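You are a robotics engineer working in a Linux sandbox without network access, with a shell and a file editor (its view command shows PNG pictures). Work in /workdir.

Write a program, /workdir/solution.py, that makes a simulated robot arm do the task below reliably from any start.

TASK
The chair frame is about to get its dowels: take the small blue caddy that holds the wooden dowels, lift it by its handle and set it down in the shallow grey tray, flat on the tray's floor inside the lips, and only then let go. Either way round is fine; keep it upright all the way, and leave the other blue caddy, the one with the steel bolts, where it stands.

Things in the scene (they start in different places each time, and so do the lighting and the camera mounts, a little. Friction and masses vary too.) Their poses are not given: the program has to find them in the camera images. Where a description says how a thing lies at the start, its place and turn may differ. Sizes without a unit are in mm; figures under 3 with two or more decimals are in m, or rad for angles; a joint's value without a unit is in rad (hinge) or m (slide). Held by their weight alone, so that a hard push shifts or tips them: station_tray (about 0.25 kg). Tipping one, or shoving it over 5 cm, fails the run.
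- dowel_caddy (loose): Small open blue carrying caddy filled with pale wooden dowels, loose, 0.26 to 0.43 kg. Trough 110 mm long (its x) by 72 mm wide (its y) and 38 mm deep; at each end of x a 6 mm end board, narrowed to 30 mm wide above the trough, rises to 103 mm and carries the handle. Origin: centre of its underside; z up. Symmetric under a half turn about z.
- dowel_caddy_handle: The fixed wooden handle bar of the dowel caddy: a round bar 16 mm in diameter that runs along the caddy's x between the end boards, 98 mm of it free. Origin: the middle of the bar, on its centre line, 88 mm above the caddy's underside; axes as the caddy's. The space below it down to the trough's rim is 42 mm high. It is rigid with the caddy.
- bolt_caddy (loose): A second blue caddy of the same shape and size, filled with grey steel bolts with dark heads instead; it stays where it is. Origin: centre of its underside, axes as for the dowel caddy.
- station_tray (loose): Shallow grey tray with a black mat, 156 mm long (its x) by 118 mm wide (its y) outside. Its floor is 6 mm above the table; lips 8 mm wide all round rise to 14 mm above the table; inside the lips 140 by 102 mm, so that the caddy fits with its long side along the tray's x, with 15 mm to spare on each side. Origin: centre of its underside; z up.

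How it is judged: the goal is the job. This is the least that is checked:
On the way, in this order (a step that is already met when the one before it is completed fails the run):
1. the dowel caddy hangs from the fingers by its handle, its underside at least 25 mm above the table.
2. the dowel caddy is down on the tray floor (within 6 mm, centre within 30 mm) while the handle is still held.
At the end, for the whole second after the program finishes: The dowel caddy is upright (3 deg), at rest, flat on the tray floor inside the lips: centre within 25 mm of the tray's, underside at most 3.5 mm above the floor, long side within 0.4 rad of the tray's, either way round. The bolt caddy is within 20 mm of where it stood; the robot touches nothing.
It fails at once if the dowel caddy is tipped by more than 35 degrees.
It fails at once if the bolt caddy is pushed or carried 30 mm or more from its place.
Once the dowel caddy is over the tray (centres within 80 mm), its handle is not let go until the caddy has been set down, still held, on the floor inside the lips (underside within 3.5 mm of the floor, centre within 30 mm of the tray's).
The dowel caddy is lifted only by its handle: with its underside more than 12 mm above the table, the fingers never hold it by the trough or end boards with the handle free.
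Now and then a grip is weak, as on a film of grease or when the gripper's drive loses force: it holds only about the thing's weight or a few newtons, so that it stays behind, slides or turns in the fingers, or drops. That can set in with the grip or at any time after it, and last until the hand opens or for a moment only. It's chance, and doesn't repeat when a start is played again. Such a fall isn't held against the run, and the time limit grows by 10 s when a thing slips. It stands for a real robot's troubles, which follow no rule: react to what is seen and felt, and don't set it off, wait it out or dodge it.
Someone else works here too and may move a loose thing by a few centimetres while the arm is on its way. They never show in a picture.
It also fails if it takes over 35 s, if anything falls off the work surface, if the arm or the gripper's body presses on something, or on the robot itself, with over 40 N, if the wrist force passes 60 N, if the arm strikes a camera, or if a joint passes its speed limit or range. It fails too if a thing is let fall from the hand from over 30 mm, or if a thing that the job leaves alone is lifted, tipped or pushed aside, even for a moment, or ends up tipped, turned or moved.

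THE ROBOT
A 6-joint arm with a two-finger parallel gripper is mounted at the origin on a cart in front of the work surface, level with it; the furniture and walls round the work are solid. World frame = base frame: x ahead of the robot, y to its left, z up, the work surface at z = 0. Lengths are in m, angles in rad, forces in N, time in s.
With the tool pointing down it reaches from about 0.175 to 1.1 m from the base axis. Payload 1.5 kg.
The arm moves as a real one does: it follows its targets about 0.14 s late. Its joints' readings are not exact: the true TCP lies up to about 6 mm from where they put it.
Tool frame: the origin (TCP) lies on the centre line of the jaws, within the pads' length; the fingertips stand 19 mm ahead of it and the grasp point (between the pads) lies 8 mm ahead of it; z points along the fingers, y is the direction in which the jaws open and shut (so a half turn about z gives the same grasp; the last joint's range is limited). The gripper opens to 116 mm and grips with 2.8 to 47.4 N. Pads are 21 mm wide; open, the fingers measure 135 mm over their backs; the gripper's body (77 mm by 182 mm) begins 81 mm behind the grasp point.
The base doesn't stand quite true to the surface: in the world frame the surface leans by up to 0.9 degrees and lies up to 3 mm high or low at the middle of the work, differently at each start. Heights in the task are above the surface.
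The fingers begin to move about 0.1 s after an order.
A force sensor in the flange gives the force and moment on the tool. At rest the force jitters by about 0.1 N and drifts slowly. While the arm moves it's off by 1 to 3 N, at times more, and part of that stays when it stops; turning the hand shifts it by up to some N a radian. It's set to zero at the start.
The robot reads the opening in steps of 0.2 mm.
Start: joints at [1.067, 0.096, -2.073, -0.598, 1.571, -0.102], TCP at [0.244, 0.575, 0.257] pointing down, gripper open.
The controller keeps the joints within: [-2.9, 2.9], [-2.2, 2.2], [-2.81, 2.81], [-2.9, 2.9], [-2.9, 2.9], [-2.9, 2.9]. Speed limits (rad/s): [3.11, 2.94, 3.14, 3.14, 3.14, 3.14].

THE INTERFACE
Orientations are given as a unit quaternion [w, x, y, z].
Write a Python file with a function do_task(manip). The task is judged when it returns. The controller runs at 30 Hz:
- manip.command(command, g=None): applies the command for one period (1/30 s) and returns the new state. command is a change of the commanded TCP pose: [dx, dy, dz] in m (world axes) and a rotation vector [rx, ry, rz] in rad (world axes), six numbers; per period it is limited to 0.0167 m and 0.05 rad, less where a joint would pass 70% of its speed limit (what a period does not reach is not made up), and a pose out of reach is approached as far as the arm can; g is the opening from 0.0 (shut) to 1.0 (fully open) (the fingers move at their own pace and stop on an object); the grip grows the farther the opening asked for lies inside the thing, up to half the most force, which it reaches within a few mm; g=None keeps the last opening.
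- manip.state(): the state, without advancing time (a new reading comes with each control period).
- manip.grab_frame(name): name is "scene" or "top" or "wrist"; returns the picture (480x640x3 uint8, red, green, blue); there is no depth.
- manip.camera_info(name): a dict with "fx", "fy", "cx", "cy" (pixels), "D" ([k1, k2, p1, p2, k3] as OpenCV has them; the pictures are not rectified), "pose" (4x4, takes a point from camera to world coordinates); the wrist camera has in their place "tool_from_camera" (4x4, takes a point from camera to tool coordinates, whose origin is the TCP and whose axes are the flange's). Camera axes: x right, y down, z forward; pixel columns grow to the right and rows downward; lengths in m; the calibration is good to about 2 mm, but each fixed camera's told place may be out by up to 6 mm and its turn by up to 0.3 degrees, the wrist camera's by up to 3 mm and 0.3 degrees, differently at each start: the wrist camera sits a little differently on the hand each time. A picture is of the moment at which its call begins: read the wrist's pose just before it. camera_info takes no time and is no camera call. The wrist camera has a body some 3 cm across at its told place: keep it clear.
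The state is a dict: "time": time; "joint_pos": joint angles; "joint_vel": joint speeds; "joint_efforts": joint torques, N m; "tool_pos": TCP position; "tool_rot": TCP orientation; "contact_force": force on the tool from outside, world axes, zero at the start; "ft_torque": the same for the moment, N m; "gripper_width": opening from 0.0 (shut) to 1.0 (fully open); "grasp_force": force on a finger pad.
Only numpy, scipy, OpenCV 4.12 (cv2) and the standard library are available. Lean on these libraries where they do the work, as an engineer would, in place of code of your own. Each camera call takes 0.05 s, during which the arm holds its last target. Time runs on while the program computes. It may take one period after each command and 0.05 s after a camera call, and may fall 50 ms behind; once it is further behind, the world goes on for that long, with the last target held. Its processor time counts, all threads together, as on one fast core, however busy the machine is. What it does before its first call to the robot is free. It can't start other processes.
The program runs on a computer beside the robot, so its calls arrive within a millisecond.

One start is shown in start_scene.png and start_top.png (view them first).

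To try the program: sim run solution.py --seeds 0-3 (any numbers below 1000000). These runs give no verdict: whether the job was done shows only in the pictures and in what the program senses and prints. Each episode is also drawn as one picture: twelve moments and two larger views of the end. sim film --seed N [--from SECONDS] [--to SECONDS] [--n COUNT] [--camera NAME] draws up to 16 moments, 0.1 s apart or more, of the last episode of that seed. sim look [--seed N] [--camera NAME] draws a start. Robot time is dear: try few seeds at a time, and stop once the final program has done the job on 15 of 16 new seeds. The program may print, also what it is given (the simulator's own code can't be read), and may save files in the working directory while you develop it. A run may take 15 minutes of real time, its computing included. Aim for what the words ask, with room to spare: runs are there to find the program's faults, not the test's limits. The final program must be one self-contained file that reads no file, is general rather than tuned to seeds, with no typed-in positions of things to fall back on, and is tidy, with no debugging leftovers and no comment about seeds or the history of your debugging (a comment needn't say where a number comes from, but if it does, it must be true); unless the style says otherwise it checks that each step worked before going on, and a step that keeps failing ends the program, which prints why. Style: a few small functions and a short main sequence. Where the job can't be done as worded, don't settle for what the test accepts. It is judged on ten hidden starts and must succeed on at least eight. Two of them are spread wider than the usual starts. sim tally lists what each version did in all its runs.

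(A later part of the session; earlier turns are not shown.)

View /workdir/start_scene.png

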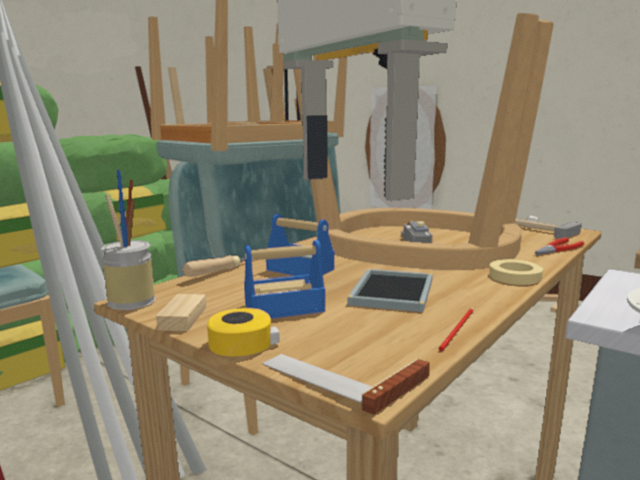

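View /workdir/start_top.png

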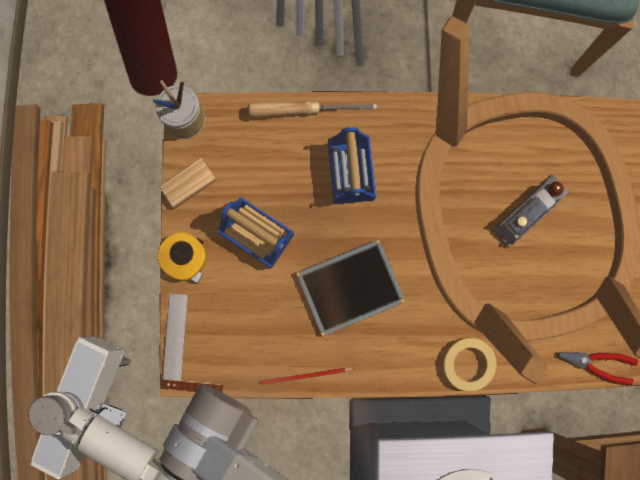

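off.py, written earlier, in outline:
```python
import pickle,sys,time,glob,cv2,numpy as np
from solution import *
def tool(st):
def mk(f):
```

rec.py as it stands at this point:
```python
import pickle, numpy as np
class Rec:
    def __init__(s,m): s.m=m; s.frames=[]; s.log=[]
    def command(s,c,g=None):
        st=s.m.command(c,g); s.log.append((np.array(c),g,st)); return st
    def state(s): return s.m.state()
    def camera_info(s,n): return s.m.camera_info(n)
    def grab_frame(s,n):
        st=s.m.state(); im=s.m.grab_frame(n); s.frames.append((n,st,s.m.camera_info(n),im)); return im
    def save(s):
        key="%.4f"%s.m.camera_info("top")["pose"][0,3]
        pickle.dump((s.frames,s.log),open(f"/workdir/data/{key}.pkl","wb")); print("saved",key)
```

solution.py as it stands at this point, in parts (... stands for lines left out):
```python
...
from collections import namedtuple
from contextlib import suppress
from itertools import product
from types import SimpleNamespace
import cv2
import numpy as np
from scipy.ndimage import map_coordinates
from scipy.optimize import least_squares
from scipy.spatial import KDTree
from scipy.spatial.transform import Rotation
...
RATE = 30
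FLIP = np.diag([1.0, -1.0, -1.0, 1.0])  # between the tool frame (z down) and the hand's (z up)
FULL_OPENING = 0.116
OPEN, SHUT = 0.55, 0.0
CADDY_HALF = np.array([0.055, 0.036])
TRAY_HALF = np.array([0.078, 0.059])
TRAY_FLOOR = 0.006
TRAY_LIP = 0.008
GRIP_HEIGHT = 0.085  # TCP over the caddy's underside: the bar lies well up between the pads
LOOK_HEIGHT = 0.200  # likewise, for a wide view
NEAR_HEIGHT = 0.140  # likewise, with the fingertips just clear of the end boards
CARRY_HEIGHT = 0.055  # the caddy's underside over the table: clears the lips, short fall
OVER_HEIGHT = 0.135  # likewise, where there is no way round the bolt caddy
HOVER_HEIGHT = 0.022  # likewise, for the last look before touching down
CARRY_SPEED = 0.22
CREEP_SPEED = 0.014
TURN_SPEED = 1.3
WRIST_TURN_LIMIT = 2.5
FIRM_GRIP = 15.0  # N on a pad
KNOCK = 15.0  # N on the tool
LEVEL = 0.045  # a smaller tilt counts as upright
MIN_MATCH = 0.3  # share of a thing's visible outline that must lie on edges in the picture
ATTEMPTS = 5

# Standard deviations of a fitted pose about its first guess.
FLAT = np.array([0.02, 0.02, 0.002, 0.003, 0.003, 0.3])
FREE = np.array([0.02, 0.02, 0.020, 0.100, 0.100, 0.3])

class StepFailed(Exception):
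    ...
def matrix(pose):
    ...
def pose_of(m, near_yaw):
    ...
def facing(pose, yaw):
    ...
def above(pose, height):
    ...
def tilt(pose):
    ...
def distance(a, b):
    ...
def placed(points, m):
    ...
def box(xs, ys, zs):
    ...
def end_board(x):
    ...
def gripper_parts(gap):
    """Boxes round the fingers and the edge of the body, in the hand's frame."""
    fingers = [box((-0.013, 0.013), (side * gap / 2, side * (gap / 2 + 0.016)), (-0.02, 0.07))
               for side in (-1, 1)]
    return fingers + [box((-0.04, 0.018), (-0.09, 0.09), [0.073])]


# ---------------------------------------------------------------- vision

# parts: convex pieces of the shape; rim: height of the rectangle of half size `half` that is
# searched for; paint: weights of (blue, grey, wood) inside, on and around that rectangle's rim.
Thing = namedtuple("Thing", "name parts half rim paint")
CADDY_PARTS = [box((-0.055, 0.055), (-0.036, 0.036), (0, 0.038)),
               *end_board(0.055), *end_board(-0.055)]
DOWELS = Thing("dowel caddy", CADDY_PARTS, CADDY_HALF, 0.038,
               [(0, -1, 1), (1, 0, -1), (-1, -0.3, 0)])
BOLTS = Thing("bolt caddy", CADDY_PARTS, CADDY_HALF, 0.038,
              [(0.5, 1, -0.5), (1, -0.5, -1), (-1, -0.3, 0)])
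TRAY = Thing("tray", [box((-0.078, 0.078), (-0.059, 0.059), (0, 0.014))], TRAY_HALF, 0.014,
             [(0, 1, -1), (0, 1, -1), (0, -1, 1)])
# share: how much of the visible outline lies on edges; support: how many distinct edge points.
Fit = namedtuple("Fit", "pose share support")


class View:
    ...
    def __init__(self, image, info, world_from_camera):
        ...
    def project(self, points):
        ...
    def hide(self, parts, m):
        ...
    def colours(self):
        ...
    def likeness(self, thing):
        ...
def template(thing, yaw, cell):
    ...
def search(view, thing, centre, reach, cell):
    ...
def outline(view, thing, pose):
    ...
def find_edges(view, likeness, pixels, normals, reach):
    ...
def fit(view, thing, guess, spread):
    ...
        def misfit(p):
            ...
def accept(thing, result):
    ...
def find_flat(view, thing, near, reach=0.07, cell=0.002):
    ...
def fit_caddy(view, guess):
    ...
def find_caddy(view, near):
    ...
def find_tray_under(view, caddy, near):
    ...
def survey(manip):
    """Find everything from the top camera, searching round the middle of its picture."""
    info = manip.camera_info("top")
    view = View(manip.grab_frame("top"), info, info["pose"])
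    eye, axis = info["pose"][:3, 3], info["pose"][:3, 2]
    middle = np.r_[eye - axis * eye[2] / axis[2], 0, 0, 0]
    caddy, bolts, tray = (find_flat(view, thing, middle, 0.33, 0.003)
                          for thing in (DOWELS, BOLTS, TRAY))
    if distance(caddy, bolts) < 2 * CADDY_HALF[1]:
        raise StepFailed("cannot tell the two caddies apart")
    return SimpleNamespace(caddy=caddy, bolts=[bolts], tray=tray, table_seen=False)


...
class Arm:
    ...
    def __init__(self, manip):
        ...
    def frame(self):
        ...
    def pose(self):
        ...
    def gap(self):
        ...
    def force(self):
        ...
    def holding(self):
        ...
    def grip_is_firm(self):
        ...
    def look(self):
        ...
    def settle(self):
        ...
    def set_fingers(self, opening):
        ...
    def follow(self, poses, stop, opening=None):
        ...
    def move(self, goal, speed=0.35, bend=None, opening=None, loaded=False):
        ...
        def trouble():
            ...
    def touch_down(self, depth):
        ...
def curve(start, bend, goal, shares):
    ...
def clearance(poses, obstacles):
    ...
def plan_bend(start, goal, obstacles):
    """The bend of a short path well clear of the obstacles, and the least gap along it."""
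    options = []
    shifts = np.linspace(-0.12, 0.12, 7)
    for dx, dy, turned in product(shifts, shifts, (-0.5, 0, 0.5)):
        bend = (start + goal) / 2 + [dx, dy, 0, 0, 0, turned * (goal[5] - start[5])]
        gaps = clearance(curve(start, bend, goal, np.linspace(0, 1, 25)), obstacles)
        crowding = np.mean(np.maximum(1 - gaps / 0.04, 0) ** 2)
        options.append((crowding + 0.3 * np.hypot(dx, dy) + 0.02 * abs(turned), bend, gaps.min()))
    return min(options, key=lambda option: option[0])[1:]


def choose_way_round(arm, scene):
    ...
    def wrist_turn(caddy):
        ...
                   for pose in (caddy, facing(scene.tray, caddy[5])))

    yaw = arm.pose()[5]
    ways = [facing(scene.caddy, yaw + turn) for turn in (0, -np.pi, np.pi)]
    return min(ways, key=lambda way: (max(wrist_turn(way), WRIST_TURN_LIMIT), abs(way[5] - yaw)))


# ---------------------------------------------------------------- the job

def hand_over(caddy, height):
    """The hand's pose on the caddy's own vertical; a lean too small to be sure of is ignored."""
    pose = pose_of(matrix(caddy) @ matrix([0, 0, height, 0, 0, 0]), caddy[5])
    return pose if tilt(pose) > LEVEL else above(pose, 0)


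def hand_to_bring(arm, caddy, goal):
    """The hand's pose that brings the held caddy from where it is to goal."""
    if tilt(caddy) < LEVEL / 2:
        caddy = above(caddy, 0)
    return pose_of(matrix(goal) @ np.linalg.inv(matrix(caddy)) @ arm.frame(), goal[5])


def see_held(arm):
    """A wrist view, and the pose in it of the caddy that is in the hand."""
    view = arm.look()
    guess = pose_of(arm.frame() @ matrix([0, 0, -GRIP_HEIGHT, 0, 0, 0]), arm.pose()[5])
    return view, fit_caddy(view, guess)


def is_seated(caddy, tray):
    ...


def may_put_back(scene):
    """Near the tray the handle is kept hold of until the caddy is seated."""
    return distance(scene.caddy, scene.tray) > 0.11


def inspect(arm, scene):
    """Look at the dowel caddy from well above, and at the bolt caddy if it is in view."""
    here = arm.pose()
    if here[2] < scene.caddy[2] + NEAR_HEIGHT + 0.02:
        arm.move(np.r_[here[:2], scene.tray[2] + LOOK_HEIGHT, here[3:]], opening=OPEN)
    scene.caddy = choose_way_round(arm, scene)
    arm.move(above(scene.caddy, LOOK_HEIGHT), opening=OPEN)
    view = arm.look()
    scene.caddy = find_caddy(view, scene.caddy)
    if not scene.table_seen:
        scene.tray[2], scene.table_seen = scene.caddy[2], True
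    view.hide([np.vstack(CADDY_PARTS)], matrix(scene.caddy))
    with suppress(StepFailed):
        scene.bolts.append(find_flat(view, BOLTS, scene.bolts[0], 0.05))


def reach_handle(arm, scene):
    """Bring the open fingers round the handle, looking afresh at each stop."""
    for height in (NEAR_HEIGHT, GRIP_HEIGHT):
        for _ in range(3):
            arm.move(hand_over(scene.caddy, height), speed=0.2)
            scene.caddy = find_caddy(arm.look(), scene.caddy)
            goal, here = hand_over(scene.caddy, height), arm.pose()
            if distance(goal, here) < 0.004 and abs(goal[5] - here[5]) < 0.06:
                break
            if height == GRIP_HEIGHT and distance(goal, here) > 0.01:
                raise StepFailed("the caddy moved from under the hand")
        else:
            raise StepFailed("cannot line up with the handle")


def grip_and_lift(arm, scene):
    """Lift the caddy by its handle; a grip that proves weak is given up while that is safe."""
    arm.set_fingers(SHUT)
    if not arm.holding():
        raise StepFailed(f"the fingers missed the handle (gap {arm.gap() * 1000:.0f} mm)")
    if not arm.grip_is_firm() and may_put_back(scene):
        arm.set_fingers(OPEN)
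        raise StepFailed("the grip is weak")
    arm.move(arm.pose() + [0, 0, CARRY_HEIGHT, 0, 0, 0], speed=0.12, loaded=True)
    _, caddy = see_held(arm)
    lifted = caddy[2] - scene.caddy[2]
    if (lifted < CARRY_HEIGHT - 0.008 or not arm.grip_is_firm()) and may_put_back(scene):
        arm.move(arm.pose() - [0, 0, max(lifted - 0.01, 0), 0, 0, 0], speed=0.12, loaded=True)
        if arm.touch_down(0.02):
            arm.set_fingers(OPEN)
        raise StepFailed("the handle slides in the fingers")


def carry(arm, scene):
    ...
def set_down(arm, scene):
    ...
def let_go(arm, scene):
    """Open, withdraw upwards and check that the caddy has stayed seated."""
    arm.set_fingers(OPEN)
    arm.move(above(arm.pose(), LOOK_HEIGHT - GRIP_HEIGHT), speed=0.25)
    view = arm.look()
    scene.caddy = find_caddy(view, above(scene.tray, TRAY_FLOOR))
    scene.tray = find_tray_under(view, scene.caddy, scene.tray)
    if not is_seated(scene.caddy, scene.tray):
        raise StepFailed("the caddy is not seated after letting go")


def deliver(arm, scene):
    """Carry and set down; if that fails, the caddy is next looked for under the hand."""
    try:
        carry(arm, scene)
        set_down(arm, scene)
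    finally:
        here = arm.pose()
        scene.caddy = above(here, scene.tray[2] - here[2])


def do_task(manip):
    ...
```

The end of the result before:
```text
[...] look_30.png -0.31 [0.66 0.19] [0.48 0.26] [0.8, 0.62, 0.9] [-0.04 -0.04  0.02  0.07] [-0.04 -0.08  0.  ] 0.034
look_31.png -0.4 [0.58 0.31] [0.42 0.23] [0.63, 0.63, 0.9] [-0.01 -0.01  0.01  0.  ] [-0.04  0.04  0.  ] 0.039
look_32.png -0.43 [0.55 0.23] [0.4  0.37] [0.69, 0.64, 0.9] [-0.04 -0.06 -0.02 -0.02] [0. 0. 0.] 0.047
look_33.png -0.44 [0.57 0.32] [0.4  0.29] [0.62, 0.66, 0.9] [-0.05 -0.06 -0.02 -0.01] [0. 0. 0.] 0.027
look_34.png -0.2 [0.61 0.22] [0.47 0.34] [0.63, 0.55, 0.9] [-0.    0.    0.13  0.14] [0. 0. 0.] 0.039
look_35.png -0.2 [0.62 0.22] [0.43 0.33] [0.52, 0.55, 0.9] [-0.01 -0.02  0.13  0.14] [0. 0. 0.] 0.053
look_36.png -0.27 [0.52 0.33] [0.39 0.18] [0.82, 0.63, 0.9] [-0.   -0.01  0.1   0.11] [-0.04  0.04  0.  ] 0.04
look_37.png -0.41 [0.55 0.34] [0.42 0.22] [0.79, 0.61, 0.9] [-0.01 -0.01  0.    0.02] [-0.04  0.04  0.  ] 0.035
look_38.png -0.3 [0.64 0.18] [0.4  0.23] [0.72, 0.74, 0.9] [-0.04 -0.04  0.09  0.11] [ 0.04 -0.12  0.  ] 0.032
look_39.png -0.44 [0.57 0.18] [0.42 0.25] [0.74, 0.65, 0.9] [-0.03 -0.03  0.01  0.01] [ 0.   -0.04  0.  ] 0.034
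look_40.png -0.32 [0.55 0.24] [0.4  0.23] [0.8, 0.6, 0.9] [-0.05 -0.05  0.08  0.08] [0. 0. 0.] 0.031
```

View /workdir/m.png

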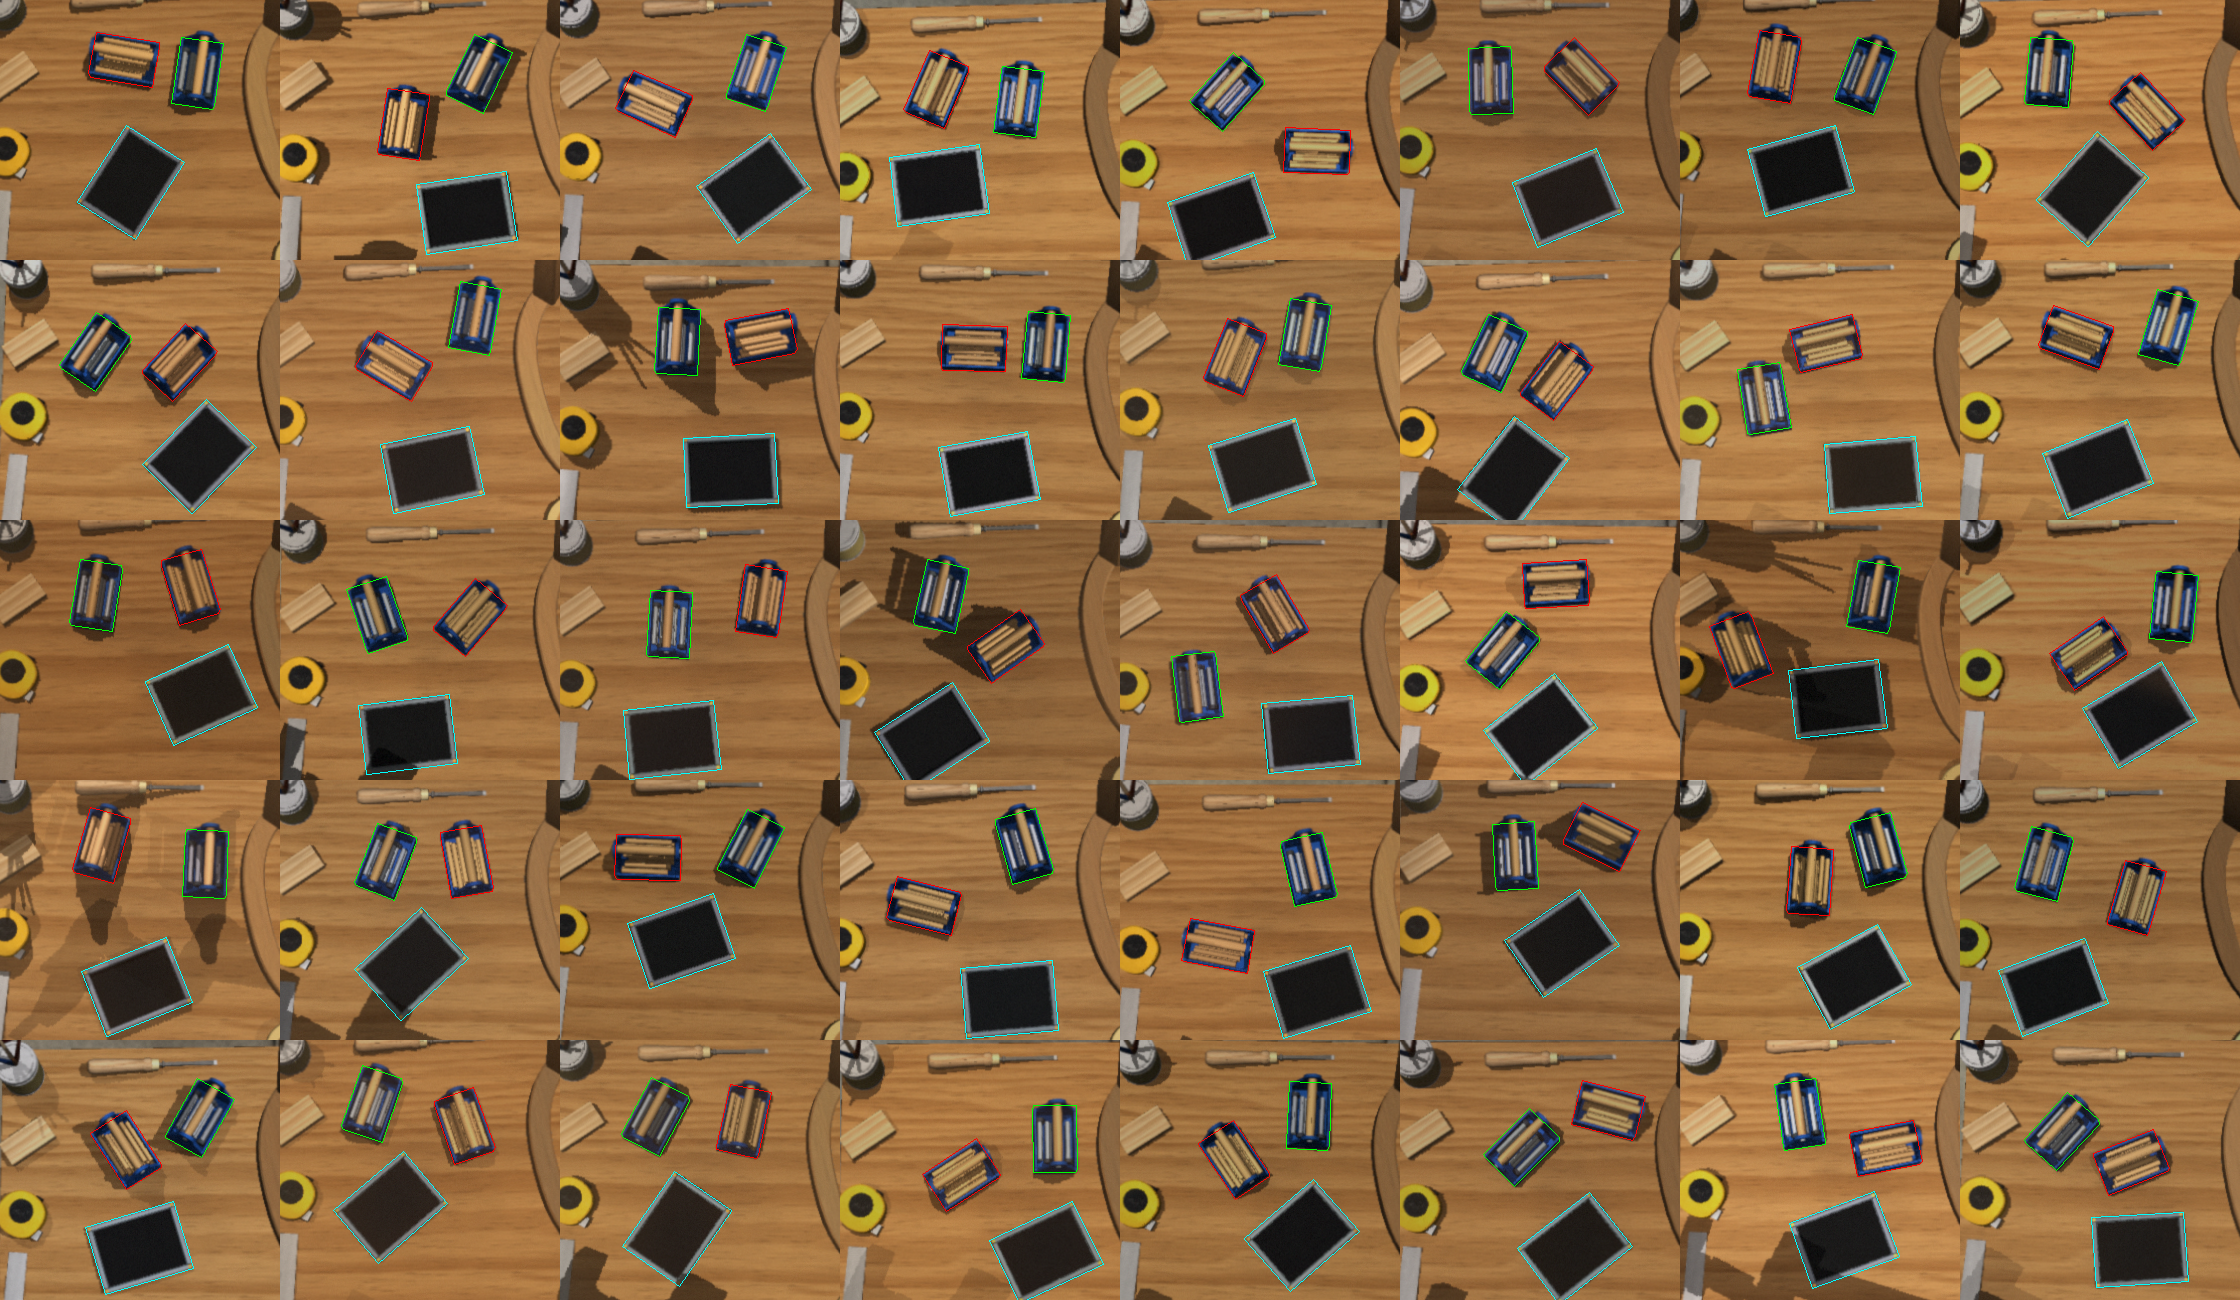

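```bash
cd /workdir; sed -i 's/\[(0, 1, -1), (0, 1, -1), (0, -1, 1)\]/[(0, 1, -0.3), (0, 1, -1), (0, -1, 1)]/' solution.py; python3 - <<'E'
from off import *
T=[f for f in F if f[0]=='top'][1:];S=[f for f in F if f[0]=='scene']
a,b=mk(T[8]),mk(S[8])
for v in (a,b):
    v.img=cv2.resize(v.img,None,fx=2,fy=2,interpolation=cv2.INTER_CUBIC)
    for k in range(0,1280,100):
        cv2.putText(v.img,str(k//2),(k,12),0,.4,(0,0,255)); cv2.putText(v.img,str(k//2),(0,k),0,.4,(0,0,255))
cv2.imwrite('m.png',np.vstack([a.img,b.img]))
E
```

View /workdir/m.png

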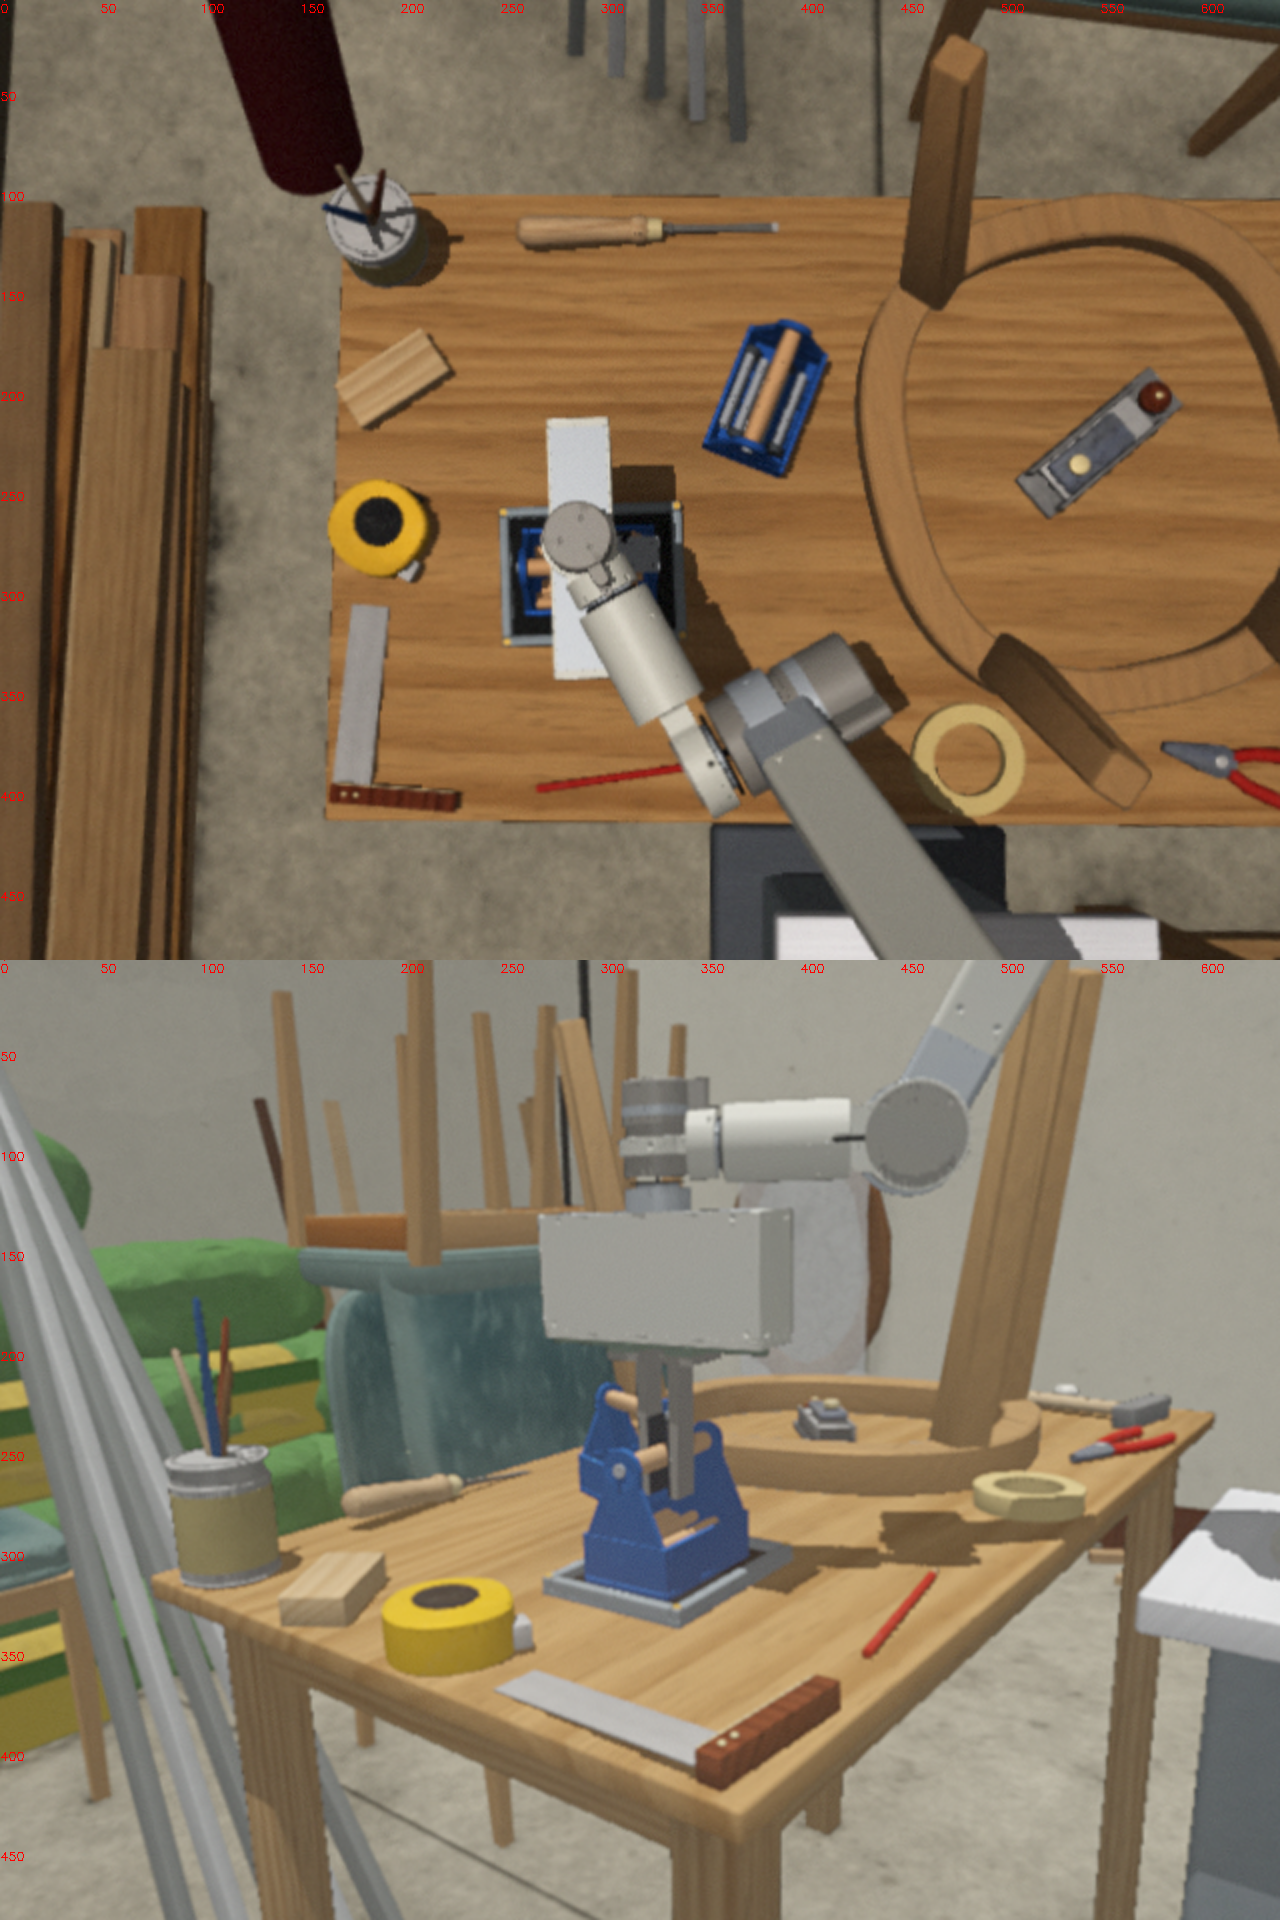

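```bash
cd /workdir; python3 - <<'E'
from off import *
T=[f for f in F if f[0]=='top'][1:];S=[f for f in F if f[0]=='scene']
a,b=mk(T[8]),mk(S[8])
def tri(p,q):
    X=cv2.triangulatePoints(a.projection,b.projection,np.float64(p),np.float64(q)).ravel();return X[:3]/X[3]
def at(p,z):
    P=a.projection;X=np.linalg.solve(np.c_[P[:,:2],P[:,2]*z+P[:,3]],[*p,1]);return X[:2]/X[2]
print('legtop',tri((560,391),(526,3)),'base',tri((497,332),(480,240)),'far leg top',tri((479,30),(286,31)),'j6',tri((289,268),(327,61)),'j4 left',tri((350,385),(458,89)))
print('housing',at((432,335),.34),at((418,317),.34),at((446,353),.34),T[8][1]['joint_pos'],T[8][1]['tool_pos'])
print('tape',tri((189,261),(223,318)))
for z in (0,.03,.04,.05): print(z,b.project(np.array([[*at((440,270),z),z]])))
E
```

```text
legtop [ 0.2875 -0.0022  0.4384] base [ 0.3563 -0.019   0.0435] far leg top [0.7223 0.079  0.4384] j6 [0.438  0.3144 0.3493] j4 left [0.2872 0.2351 0.3071]
housing [0.3546 0.1315] [0.3776 0.1492] [0.3318 0.1139] [ 0.5079  0.27   -2.3597 -1.0617  1.5721 -1.1066] [0.4381 0.3173 0.0905]
tape [0.4762 0.4936 0.0388]
0 [[397.528  265.0936]]
0.03 [[397.5208 250.3943]]
0.04 [[397.5184 245.4106]]
0.05 [[397.5159 240.3841]]
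```

```bash
cd /workdir; python3 - <<'E'
from off import *
T=[f for f in F if f[0]=='top'][1:];S=[f for f in F if f[0]=='scene']
Q=np.array([s['joint_pos'] for c,g,s in L]);P=np.array([s['tool_pos'] for c,g,s in L])
u=P[:,0]*np.cos(Q[:,0])+P[:,1]*np.sin(Q[:,0]);v=-P[:,0]*np.sin(Q[:,0])+P[:,1]*np.cos(Q[:,0]);print(v.mean(),v.std())
a=Q[:,1];b=Q[:,1]-Q[:,2];print((b+Q[:,3])[::80])
w=u+1j*P[:,2];A=np.c_[np.ones(len(a)),np.exp(-1j*a),np.exp(-1j*b)];x=np.linalg.lstsq(A,w,rcond=None)[0];print(x,abs(x),abs(A@x-w).max())
a,b=mk(T[8]),mk(S[8]);q1=T[8][1]['joint_pos'][0]
def at(p,z):
    P=a.projection;X=np.linalg.solve(np.c_[P[:,:2],P[:,2]*z+P[:,3]],[*p,1]);X=X[:2]/X[2];c=complex(*X)*np.exp(-1j*q1);return round(c.real,3),round(c.imag,3)
print([at(p,.307) for p in((418,317),(446,353),(432,335),(350,385))])
for z in (.38,.4,.5,.55):print(z,[at(p,z) for p in((405,352),(374,368),(498,480),(440,480))])
im=[mk(T[i]).img[200:480,300:640] for i in (0,1,3,6)]
cv2.imwrite('m.png',cv2.resize(np.vstack([np.hstack(im[:2]),np.hstack(im[2:])]),None,fx=2.5,fy=2.5,interpolation=cv2.INTER_CUBIC))
E
```

View /workdir/m.png

```text
0.06416759518480021 9.557940912988359e-05
[1.5724 1.5778 1.5699 1.5696 1.5674 1.5679]
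[ 0.1691+0.0641j -0.0007+0.4735j  0.0001+0.4939j] [0.1808 0.4735 0.4939] 0.002985319436223046
[(np.float64(0.401), np.float64(-0.057)), (np.float64(0.342), np.float64(-0.066)), (np.float64(0.372), np.float64(-0.062)), (np.float64(0.367), np.float64(0.066))]
0.38 [(np.float64(0.374), np.float64(-0.013)), (np.float64(0.376), np.float64(0.03)), (np.float64(0.187), np.float64(-0.035)), (np.float64(0.221), np.float64(0.026))]
0.4 [(np.float64(0.376), np.float64(-0.011)), (np.float64(0.377), np.float64(0.031)), (np.float64(0.192), np.float64(-0.033)), (np.float64(0.225), np.float64(0.027))]
0.5 [(np.float64(0.382), np.float64(-0.003)), (np.float64(0.384), np.float64(0.035)), (np.float64(0.218), np.float64(-0.023)), (np.float64(0.247), np.float64(0.032))]
0.55 [(np.float64(0.386), np.float64(0.001)), (np.float64(0.387), np.float64(0.037)), (np.float64(0.23), np.float64(-0.017)), (np.float64(0.258), np.float64(0.034))]
```

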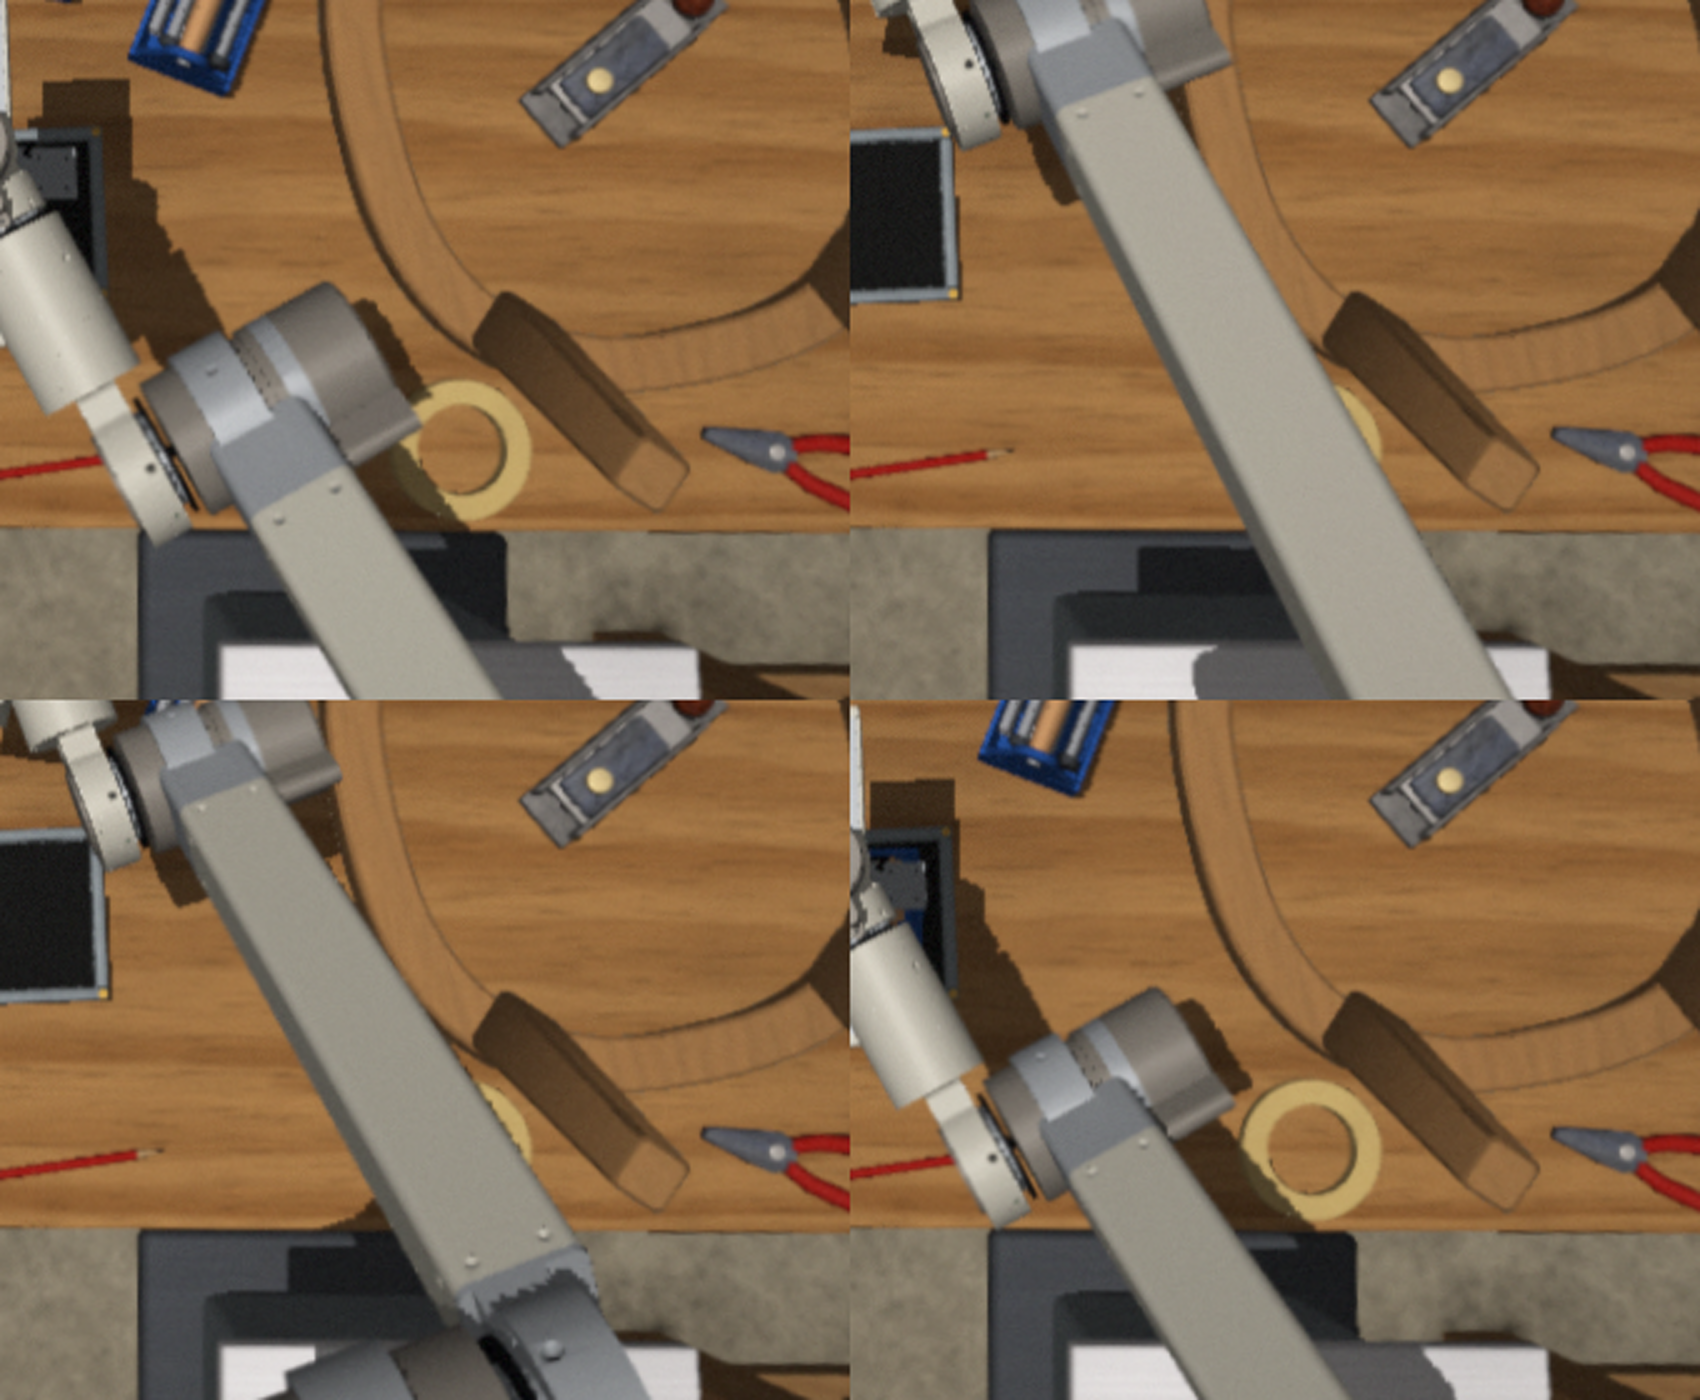

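```bash
cd /workdir; python3 - <<'E'
s=open('solution.py').read()
def rep(a,b):
    global s
    assert a in s,a
    s=s.replace(a,b)
rep("NEAR_HEIGHT = 0.140","NEAR_HEIGHT = 0.150")
rep("WRIST_TURN_LIMIT = 2.5\n","""WRIST_TURN_LIMIT = 2.5
WRIST_HEIGHT = 0.217  # from the TCP to the wrist's centre
WRIST_MIN_Y = 0.25  # further right than this, the arm comes close to the chair frame's legs
MAX_LEAN = 0.3
""")
rep('''        gaps = clearance(curve(start, bend, goal, np.linspace(0, 1, 25)), obstacles)
''','''        path = curve(start, bend, goal, np.linspace(0, 1, 25))
        if path[:, 1].min() < min(start[1], goal[1], WRIST_MIN_Y) - 0.01:
            continue
        gaps = clearance(path, obstacles)
''')
rep("np.linspace(-0.12, 0.12, 7)","np.linspace(-0.16, 0.16, 9)")
rep('''# ---------------------------------------------------------------- the job

def hand_over(caddy, height):
    """The hand's pose on the caddy's own vertical; a lean too small to be sure of is ignored."""
    pose = pose_of(matrix(caddy) @ matrix([0, 0, height, 0, 0, 0]), caddy[5])
    return pose if tilt(pose) > LEVEL else above(pose, 0)
''','''def choose_grip(scene):
    """The hand's frame in the caddy's, leaning left where the arm must clear the chair frame."""
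    lean = np.zeros(2)
    for pose in (scene.caddy, facing(scene.tray, scene.caddy[5])):
        left = np.array([np.sin(pose[5]), np.cos(pose[5])])
        lean += left * max(WRIST_MIN_Y - pose[1], 0) / WRIST_HEIGHT
    lean *= MAX_LEAN / max(np.linalg.norm(lean), MAX_LEAN)
    # Rolling about the bar and then pitching in the pads' plane keeps the pads flat on the bar.
    return matrix([0, 0, GRIP_HEIGHT, -lean[1], 0, 0]) @ matrix([0, 0, 0, 0, lean[0], 0])


# ---------------------------------------------------------------- the job

def hand_over(scene, height):
    """The hand's pose on its way in to the handle; a tilt too small to be sure of is ignored."""
    caddy = scene.caddy if tilt(scene.caddy) > LEVEL else above(scene.caddy, 0)
    back = matrix([0, 0, height - GRIP_HEIGHT, 0, 0, 0])
    return pose_of(matrix(caddy) @ scene.grip @ back, caddy[5])
''')
rep("def see_held(arm):","def see_held(arm, scene):")
s=s.replace("see_held(arm)","see_held(arm, scene)")
rep("arm.frame() @ matrix([0, 0, -GRIP_HEIGHT, 0, 0, 0])","arm.frame() @ np.linalg.inv(scene.grip)")
s=s.replace("hand_over(scene.caddy, height)","hand_over(scene, height)")
rep('''    here = arm.pose()
    if here[2] < scene.caddy[2] + NEAR_HEIGHT + 0.02:
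        arm.move(np.r_[here[:2], scene.tray[2] + LOOK_HEIGHT, here[3:]], opening=OPEN)
    scene.caddy = choose_way_round(arm, scene)
    arm.move(above(scene.caddy, LOOK_HEIGHT), opening=OPEN)
''','''    withdraw(arm, scene)
    scene.caddy = choose_way_round(arm, scene)
    scene.grip = choose_grip(scene)
    arm.move(hand_over(scene, LOOK_HEIGHT), opening=OPEN)
''')
rep('''def inspect(''','''def withdraw(arm, scene):
    """Back the open hand out along its fingers, unless it is high already."""
    here = arm.pose()
    rise = scene.tray[2] + LOOK_HEIGHT - here[2]
    if rise > 0.02:
        arm.move(np.r_[placed(np.array([0, 0, rise]), arm.frame()), here[3:]], 0.25, opening=OPEN)


def inspect(''')
rep("    arm.move(above(arm.pose(), LOOK_HEIGHT - GRIP_HEIGHT), speed=0.25)\n","    withdraw(arm, scene)\n")
rep("tray=tray, table_seen","tray=tray, grip=None, table_seen")
open('solution.py','w').write(s)
E
cat > dev.py <<'E'
import sys; sys.path.insert(0,"/workdir")
import numpy as np, solution as S
from rec import Rec
np.set_printoptions(precision=3,suppress=True,linewidth=150)
def mm(p): return np.r_[p[:3]*1000,np.degrees(p[3:])].round(1)
def trace(m):
    def wrap(n):
        f=getattr(S,'_'+n,None) or getattr(S,n); setattr(S,'_'+n,f)
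        def g(*a,**k):
            r=f(*a,**k); st=m.state()
            if n=='is_seated': print('   seated',r,'caddy in tray',mm(S.pose_of(np.linalg.inv(S.matrix(a[1]))@S.matrix(a[0]),0)))
            elif n=='plan_bend': print('   bend',mm(r[0]-(a[0]+a[1])/2),round(r[1],3),'bolts',[mm(b)[[0,1,5]] for b in a[2]])
            elif n=='survey': print('survey',mm(r.caddy),mm(r.tray))
            else: print(f"{st['time']:.1f} {n} c",mm(a[1].caddy),'t',mm(a[1].tray)[[0,1,2,5]],'F',st['contact_force'].round(1),round(st['grasp_force']))
            return r
        setattr(S,n,g)
    for n in 'survey inspect reach_handle grip_and_lift plan_bend set_down is_seated let_go'.split(): wrap(n)
def gaps(log):
    from scipy.spatial.transform import Rotation as R
    o=np.array([9.,9,9])
    t=np.linspace(0,1,60)[:,None]
    near=np.array([.356,-.019,.04])*(1-t)+t*np.array([.2875,-.002,.438]); far=np.array([.70,.044,.04])*(1-t)+t*np.array([.722,.079,.438])
    pens=np.array([.675,.53,.1])*(1-t)+t*np.array([.675,.53,.2])
    for c,g,s in log:
        q=s['joint_pos']; w=.4735j*np.exp(-1j*q[1])+.4939j*np.exp(-1j*(q[1]-q[2]))+.281j
        l=(near[:,0]+1j*near[:,1])*np.exp(-1j*q[0])
        d=np.hypot(np.maximum(abs(l.real+1j*near[:,2]-w)-.037,0),np.maximum(-.066-l.imag,0)).min()-.02
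        def body(P): 
            L=R.from_quat(s['tool_rot'],scalar_first=True).inv().apply(P-s['tool_pos'])
            return np.linalg.norm(np.maximum(abs(L-[0,0,-.12])-[.0385,.091,.047],0),axis=1).min()
        o=np.minimum(o,[d,body(far)-.02,body(pens)-.03])
    print('gaps near/far leg/pens',(o*1000).round(),'max q6',round(max(abs(s['joint_pos'][5]) for c,g,s in log),2))
def do_task(m0,R=Rec):
    m=R(m0); trace(m)
    try: S.do_task(m)
    finally: gaps(m.log); m.save()
E
sim run dev.py --seeds 17; sim run dev.py --seeds 22;  sim run dev.py --seeds 35-36
```

```text
seed 17: stopped at 35.00 s: out of time (35.0 s, 7.32 s of it while the program computed)
  peaks (forces smoothed over 0.04 s; joint_speed as a share of its limit): {'wrist_N': 19.49, 'joint_speed': 0.45}
  printed:
    survey [608.9 196.7  -0.2  -0.   -0.   14.9] [425.3 182.6  -0.1  -0.   -0.  -67.3]
    3.5 inspect c [621.6 195.5   7.1  -0.3  -3.1  16.1] t [425.3 182.6   7.1 -67.3] F [ 1.7 -0.3  0.2] 0
    6.6 reach_handle c [622.3 194.4   0.6   1.1  -3.1  16.8] t [425.3 182.6   7.1 -67.3] F [ 1.5 -0.2  0.5] 0
    8.4 grip_and_lift c [622.3 194.4   0.6   1.1  -3.1  16.8] t [425.3 182.6   7.1 -67.3] F [ 1.7 -0.4 -4.2] 24
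       bend [0. 0. 0. 0. 0. 0.] 0.067 bolts [array([598.5, 357.1,  -9.5]), array([607. , 356.4,  -9.5])]
       seated True caddy in tray [ 1.4  3.9  9.7  0.6 -0.5 -0.3]
    14.6 set_down c [622.3 194.4   0.6   1.1  -3.1  16.8] t [436.9 178.4   2.6 -67.5] F [-3.8 -4.3 18.7] 24
       seated False caddy in tray [ 8.3  4.3 10.8 -0.2 -4.7  1. ]
    At 16.8 s: the caddy is not seated after letting go.
    18.0 inspect c [437.9 184.   11.9  -0.1   2.7 -68.9] t [436.7 178.3   2.9 -67.4] F [ 1.9 -2.4  0.8] 0
    At 22.3 s: cannot make out the dowel caddy (29% of it matches).
    24.3 inspect c [439.  181.2   9.6   0.3   0.6 -68.3] t [436.7 178.3   2.9 -67.4] F [ 1.7 -2.8  1. ] 0
    At 27.6 s: cannot line up with the handle.
    29.4 inspect c [439.3 179.9  10.4   0.3   0.4 -68.4] t [436.7 178.3   2.9 -67.4] F [ 2.1 -3.   0.8] 0
    At 32.3 s: cannot line up with the handle.
    34.1 inspect c [437.9 186.2  14.2   0.3   4.1 -69.4] t [436.7 178.3   2.9 -67.4] F [ 2.1 -2.6  0.6] 0
    gaps near/far leg/pens [ 24.  65. 193.] max q6 1.72
seed 17 drawn, picture: /workdir/pics/film_3_17.png
1 run
seed 22: ran (19.76 s, 3.21 s of it while the program computed)
  peaks (forces smoothed over 0.04 s; joint_speed as a share of its limit): {'wrist_N': 14.96, 'joint_speed': 0.27}
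  printed:
    survey [655.7 256.   -0.    0.   -0.  -85.8] [401.5 279.5  -0.1  -0.    0.  -51. ]
    3.7 inspect c [660.9 257.   -0.6   0.    0.5  94.2] t [401.5 279.5  -0.6 -51. ] F [ 0.2 -0.6  0.2] 0
    5.8 reach_handle c [660.9 257.1  -0.5  -0.1   0.5  94.3] t [401.5 279.5  -0.6 -51. ] F [ 0.2 -0.6  0.5] 0
    7.6 grip_and_lift c [660.9 257.1  -0.5  -0.1   0.5  94.3] t [401.5 279.5  -0.6 -51. ] F [ 0.1 -0.4 -3.7] 24
       bend [-160.   -40.     0.     0.     0.    17.4] -0.018 bolts [array([536.6, 346.6, -38.6]), array([540.2, 347.8, -38.5])]
       seated True caddy in tray [-1.3 -2.7  6.8 -0.1  0.1 -0.4]
    16.2 set_down c [660.9 257.1  -0.5  -0.1   0.5  94.3] t [407.2 281.8   0.1 129.2] F [-2.4 -2.5 14.5] 24
       seated True caddy in tray [-0.9 -2.9  6.5 -0.3 -0.1 -0.3]
    18.4 let_go c [410.1 282.9   7.1  -0.3  -0.1 128.9] t [407.2 281.7   0.6 129.2] F [ 1.1 -0.6 -0.2] 0
    Done: the dowel caddy stands in the tray.
    gaps near/far leg/pens [ 52. 128. 148.] max q6 1.78
    saved 0.3614
seed 22 drawn, picture: /workdir/pics/film_4_22.png
1 run
seed 35: ran (16.28 s, 2.95 s of it while the program computed)
  peaks (forces smoothed over 0.04 s; joint_speed as a share of its limit): {'wrist_N': 10.14, 'joint_speed': 0.21}; upsets: ['dowel_caddy was moved 22 mm at 2.1 s']
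  printed:
    survey [609.3 200.7  -0.    0.   -0.  -11.7] [423.3 314.7   0.    0.   -0.  -34.1]
    3.6 inspect c [613.3 177.7  -1.1   0.4  -0.1 -11.7] t [423.3 314.7  -1.1 -34.1] F [-1.7  2.1 -0.2] 0
    5.7 reach_handle c [613.5 178.1   1.1   0.4  -0.1 -11.8] t [423.3 314.7  -1.1 -34.1] F [-1.8  2.2  0.4] 0
    7.5 grip_and_lift c [613.5 178.1   1.1   0.4  -0.1 -11.8] t [423.3 314.7  -1.1 -34.1] F [-1.1  2.  -3.5] 24
       bend [0. 0. 0. 0. 0. 0.] 0.055 bolts [array([616.5, 353. , -27.4]), array([615.6, 353.5, -26.6])]
       seated True caddy in tray [0.1 3.4 7.4 0.8 0.1 0. ]
    12.8 set_down c [613.5 178.1   1.1   0.4  -0.1 -11.8] t [426.9 315.4   0.6 -33.9] F [-2.9  1.5 10. ] 24
       seated True caddy in tray [ 0.6  3.6  7.9  1.  -0.3 -0. ]
    14.9 let_go c [429.4 318.3   7.9   1.   -0.3 -34. ] t [426.9 315.6  -0.1 -34. ] F [-1.   2.1 -0.1] 0
    Done: the dowel caddy stands in the tray.
    gaps near/far leg/pens [118.  67. 155.] max q6 1.18
    saved 0.3483
seed 36: ran (16.51 s, 3.23 s of it while the program computed)
  peaks (forces smoothed over 0.04 s; joint_speed as a share of its limit): {'wrist_N': 20.16, 'joint_speed': 0.44}
  printed:
    survey [522.  323.   -0.1   0.    0.  -57.4] [390.  178.   -0.1  -0.   -0.  -65.1]
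    2.9 inspect c [529.8 325.7  -0.5   0.3   0.  122.8] t [390.  178.   -0.5 -65.1] F [1.3 0.9 0.2] 0
    5.0 reach_handle c [529.8 326.1   1.9   0.1  -0.  122.6] t [390.  178.   -0.5 -65.1] F [0.8 0.7 0.2] 0
    6.8 grip_and_lift c [529.8 326.1   1.9   0.1  -0.  122.6] t [390.  178.   -0.5 -65.1] F [ 0.9  0.7 -3.8] 24
       bend [-40.  40.   0.   0.   0.   0.] 0.041 bolts [array([584.5, 160.9,   0.9]), array([592.2, 160.4,   0.1])]
       seated True caddy in tray [ 0.1 -2.7  7.6  0.2  0.3  0. ]
    12.8 set_down c [529.8 326.1   1.9   0.1  -0.  122.6] t [399.3 181.7   2.6 114.8] F [-3.5 -1.1 19.8] 24
       seated True caddy in tray [ 0.1 -2.7  6.8  0.2 -0.   0. ]
    15.2 let_go c [401.5 183.    8.9   0.2  -0.  114.8] t [399.1 181.7   2.1 114.8] F [ 1.   0.3 -0.3] 0
    Done: the dowel caddy stands in the tray.
    gaps near/far leg/pens [ 37. 237.  94.] max q6 1.6
    saved 0.3346
seed 35 drawn, picture: /workdir/pics/film_6_35.png
seed 36 drawn, picture: /workdir/pics/film_6_36.png
2 run
```

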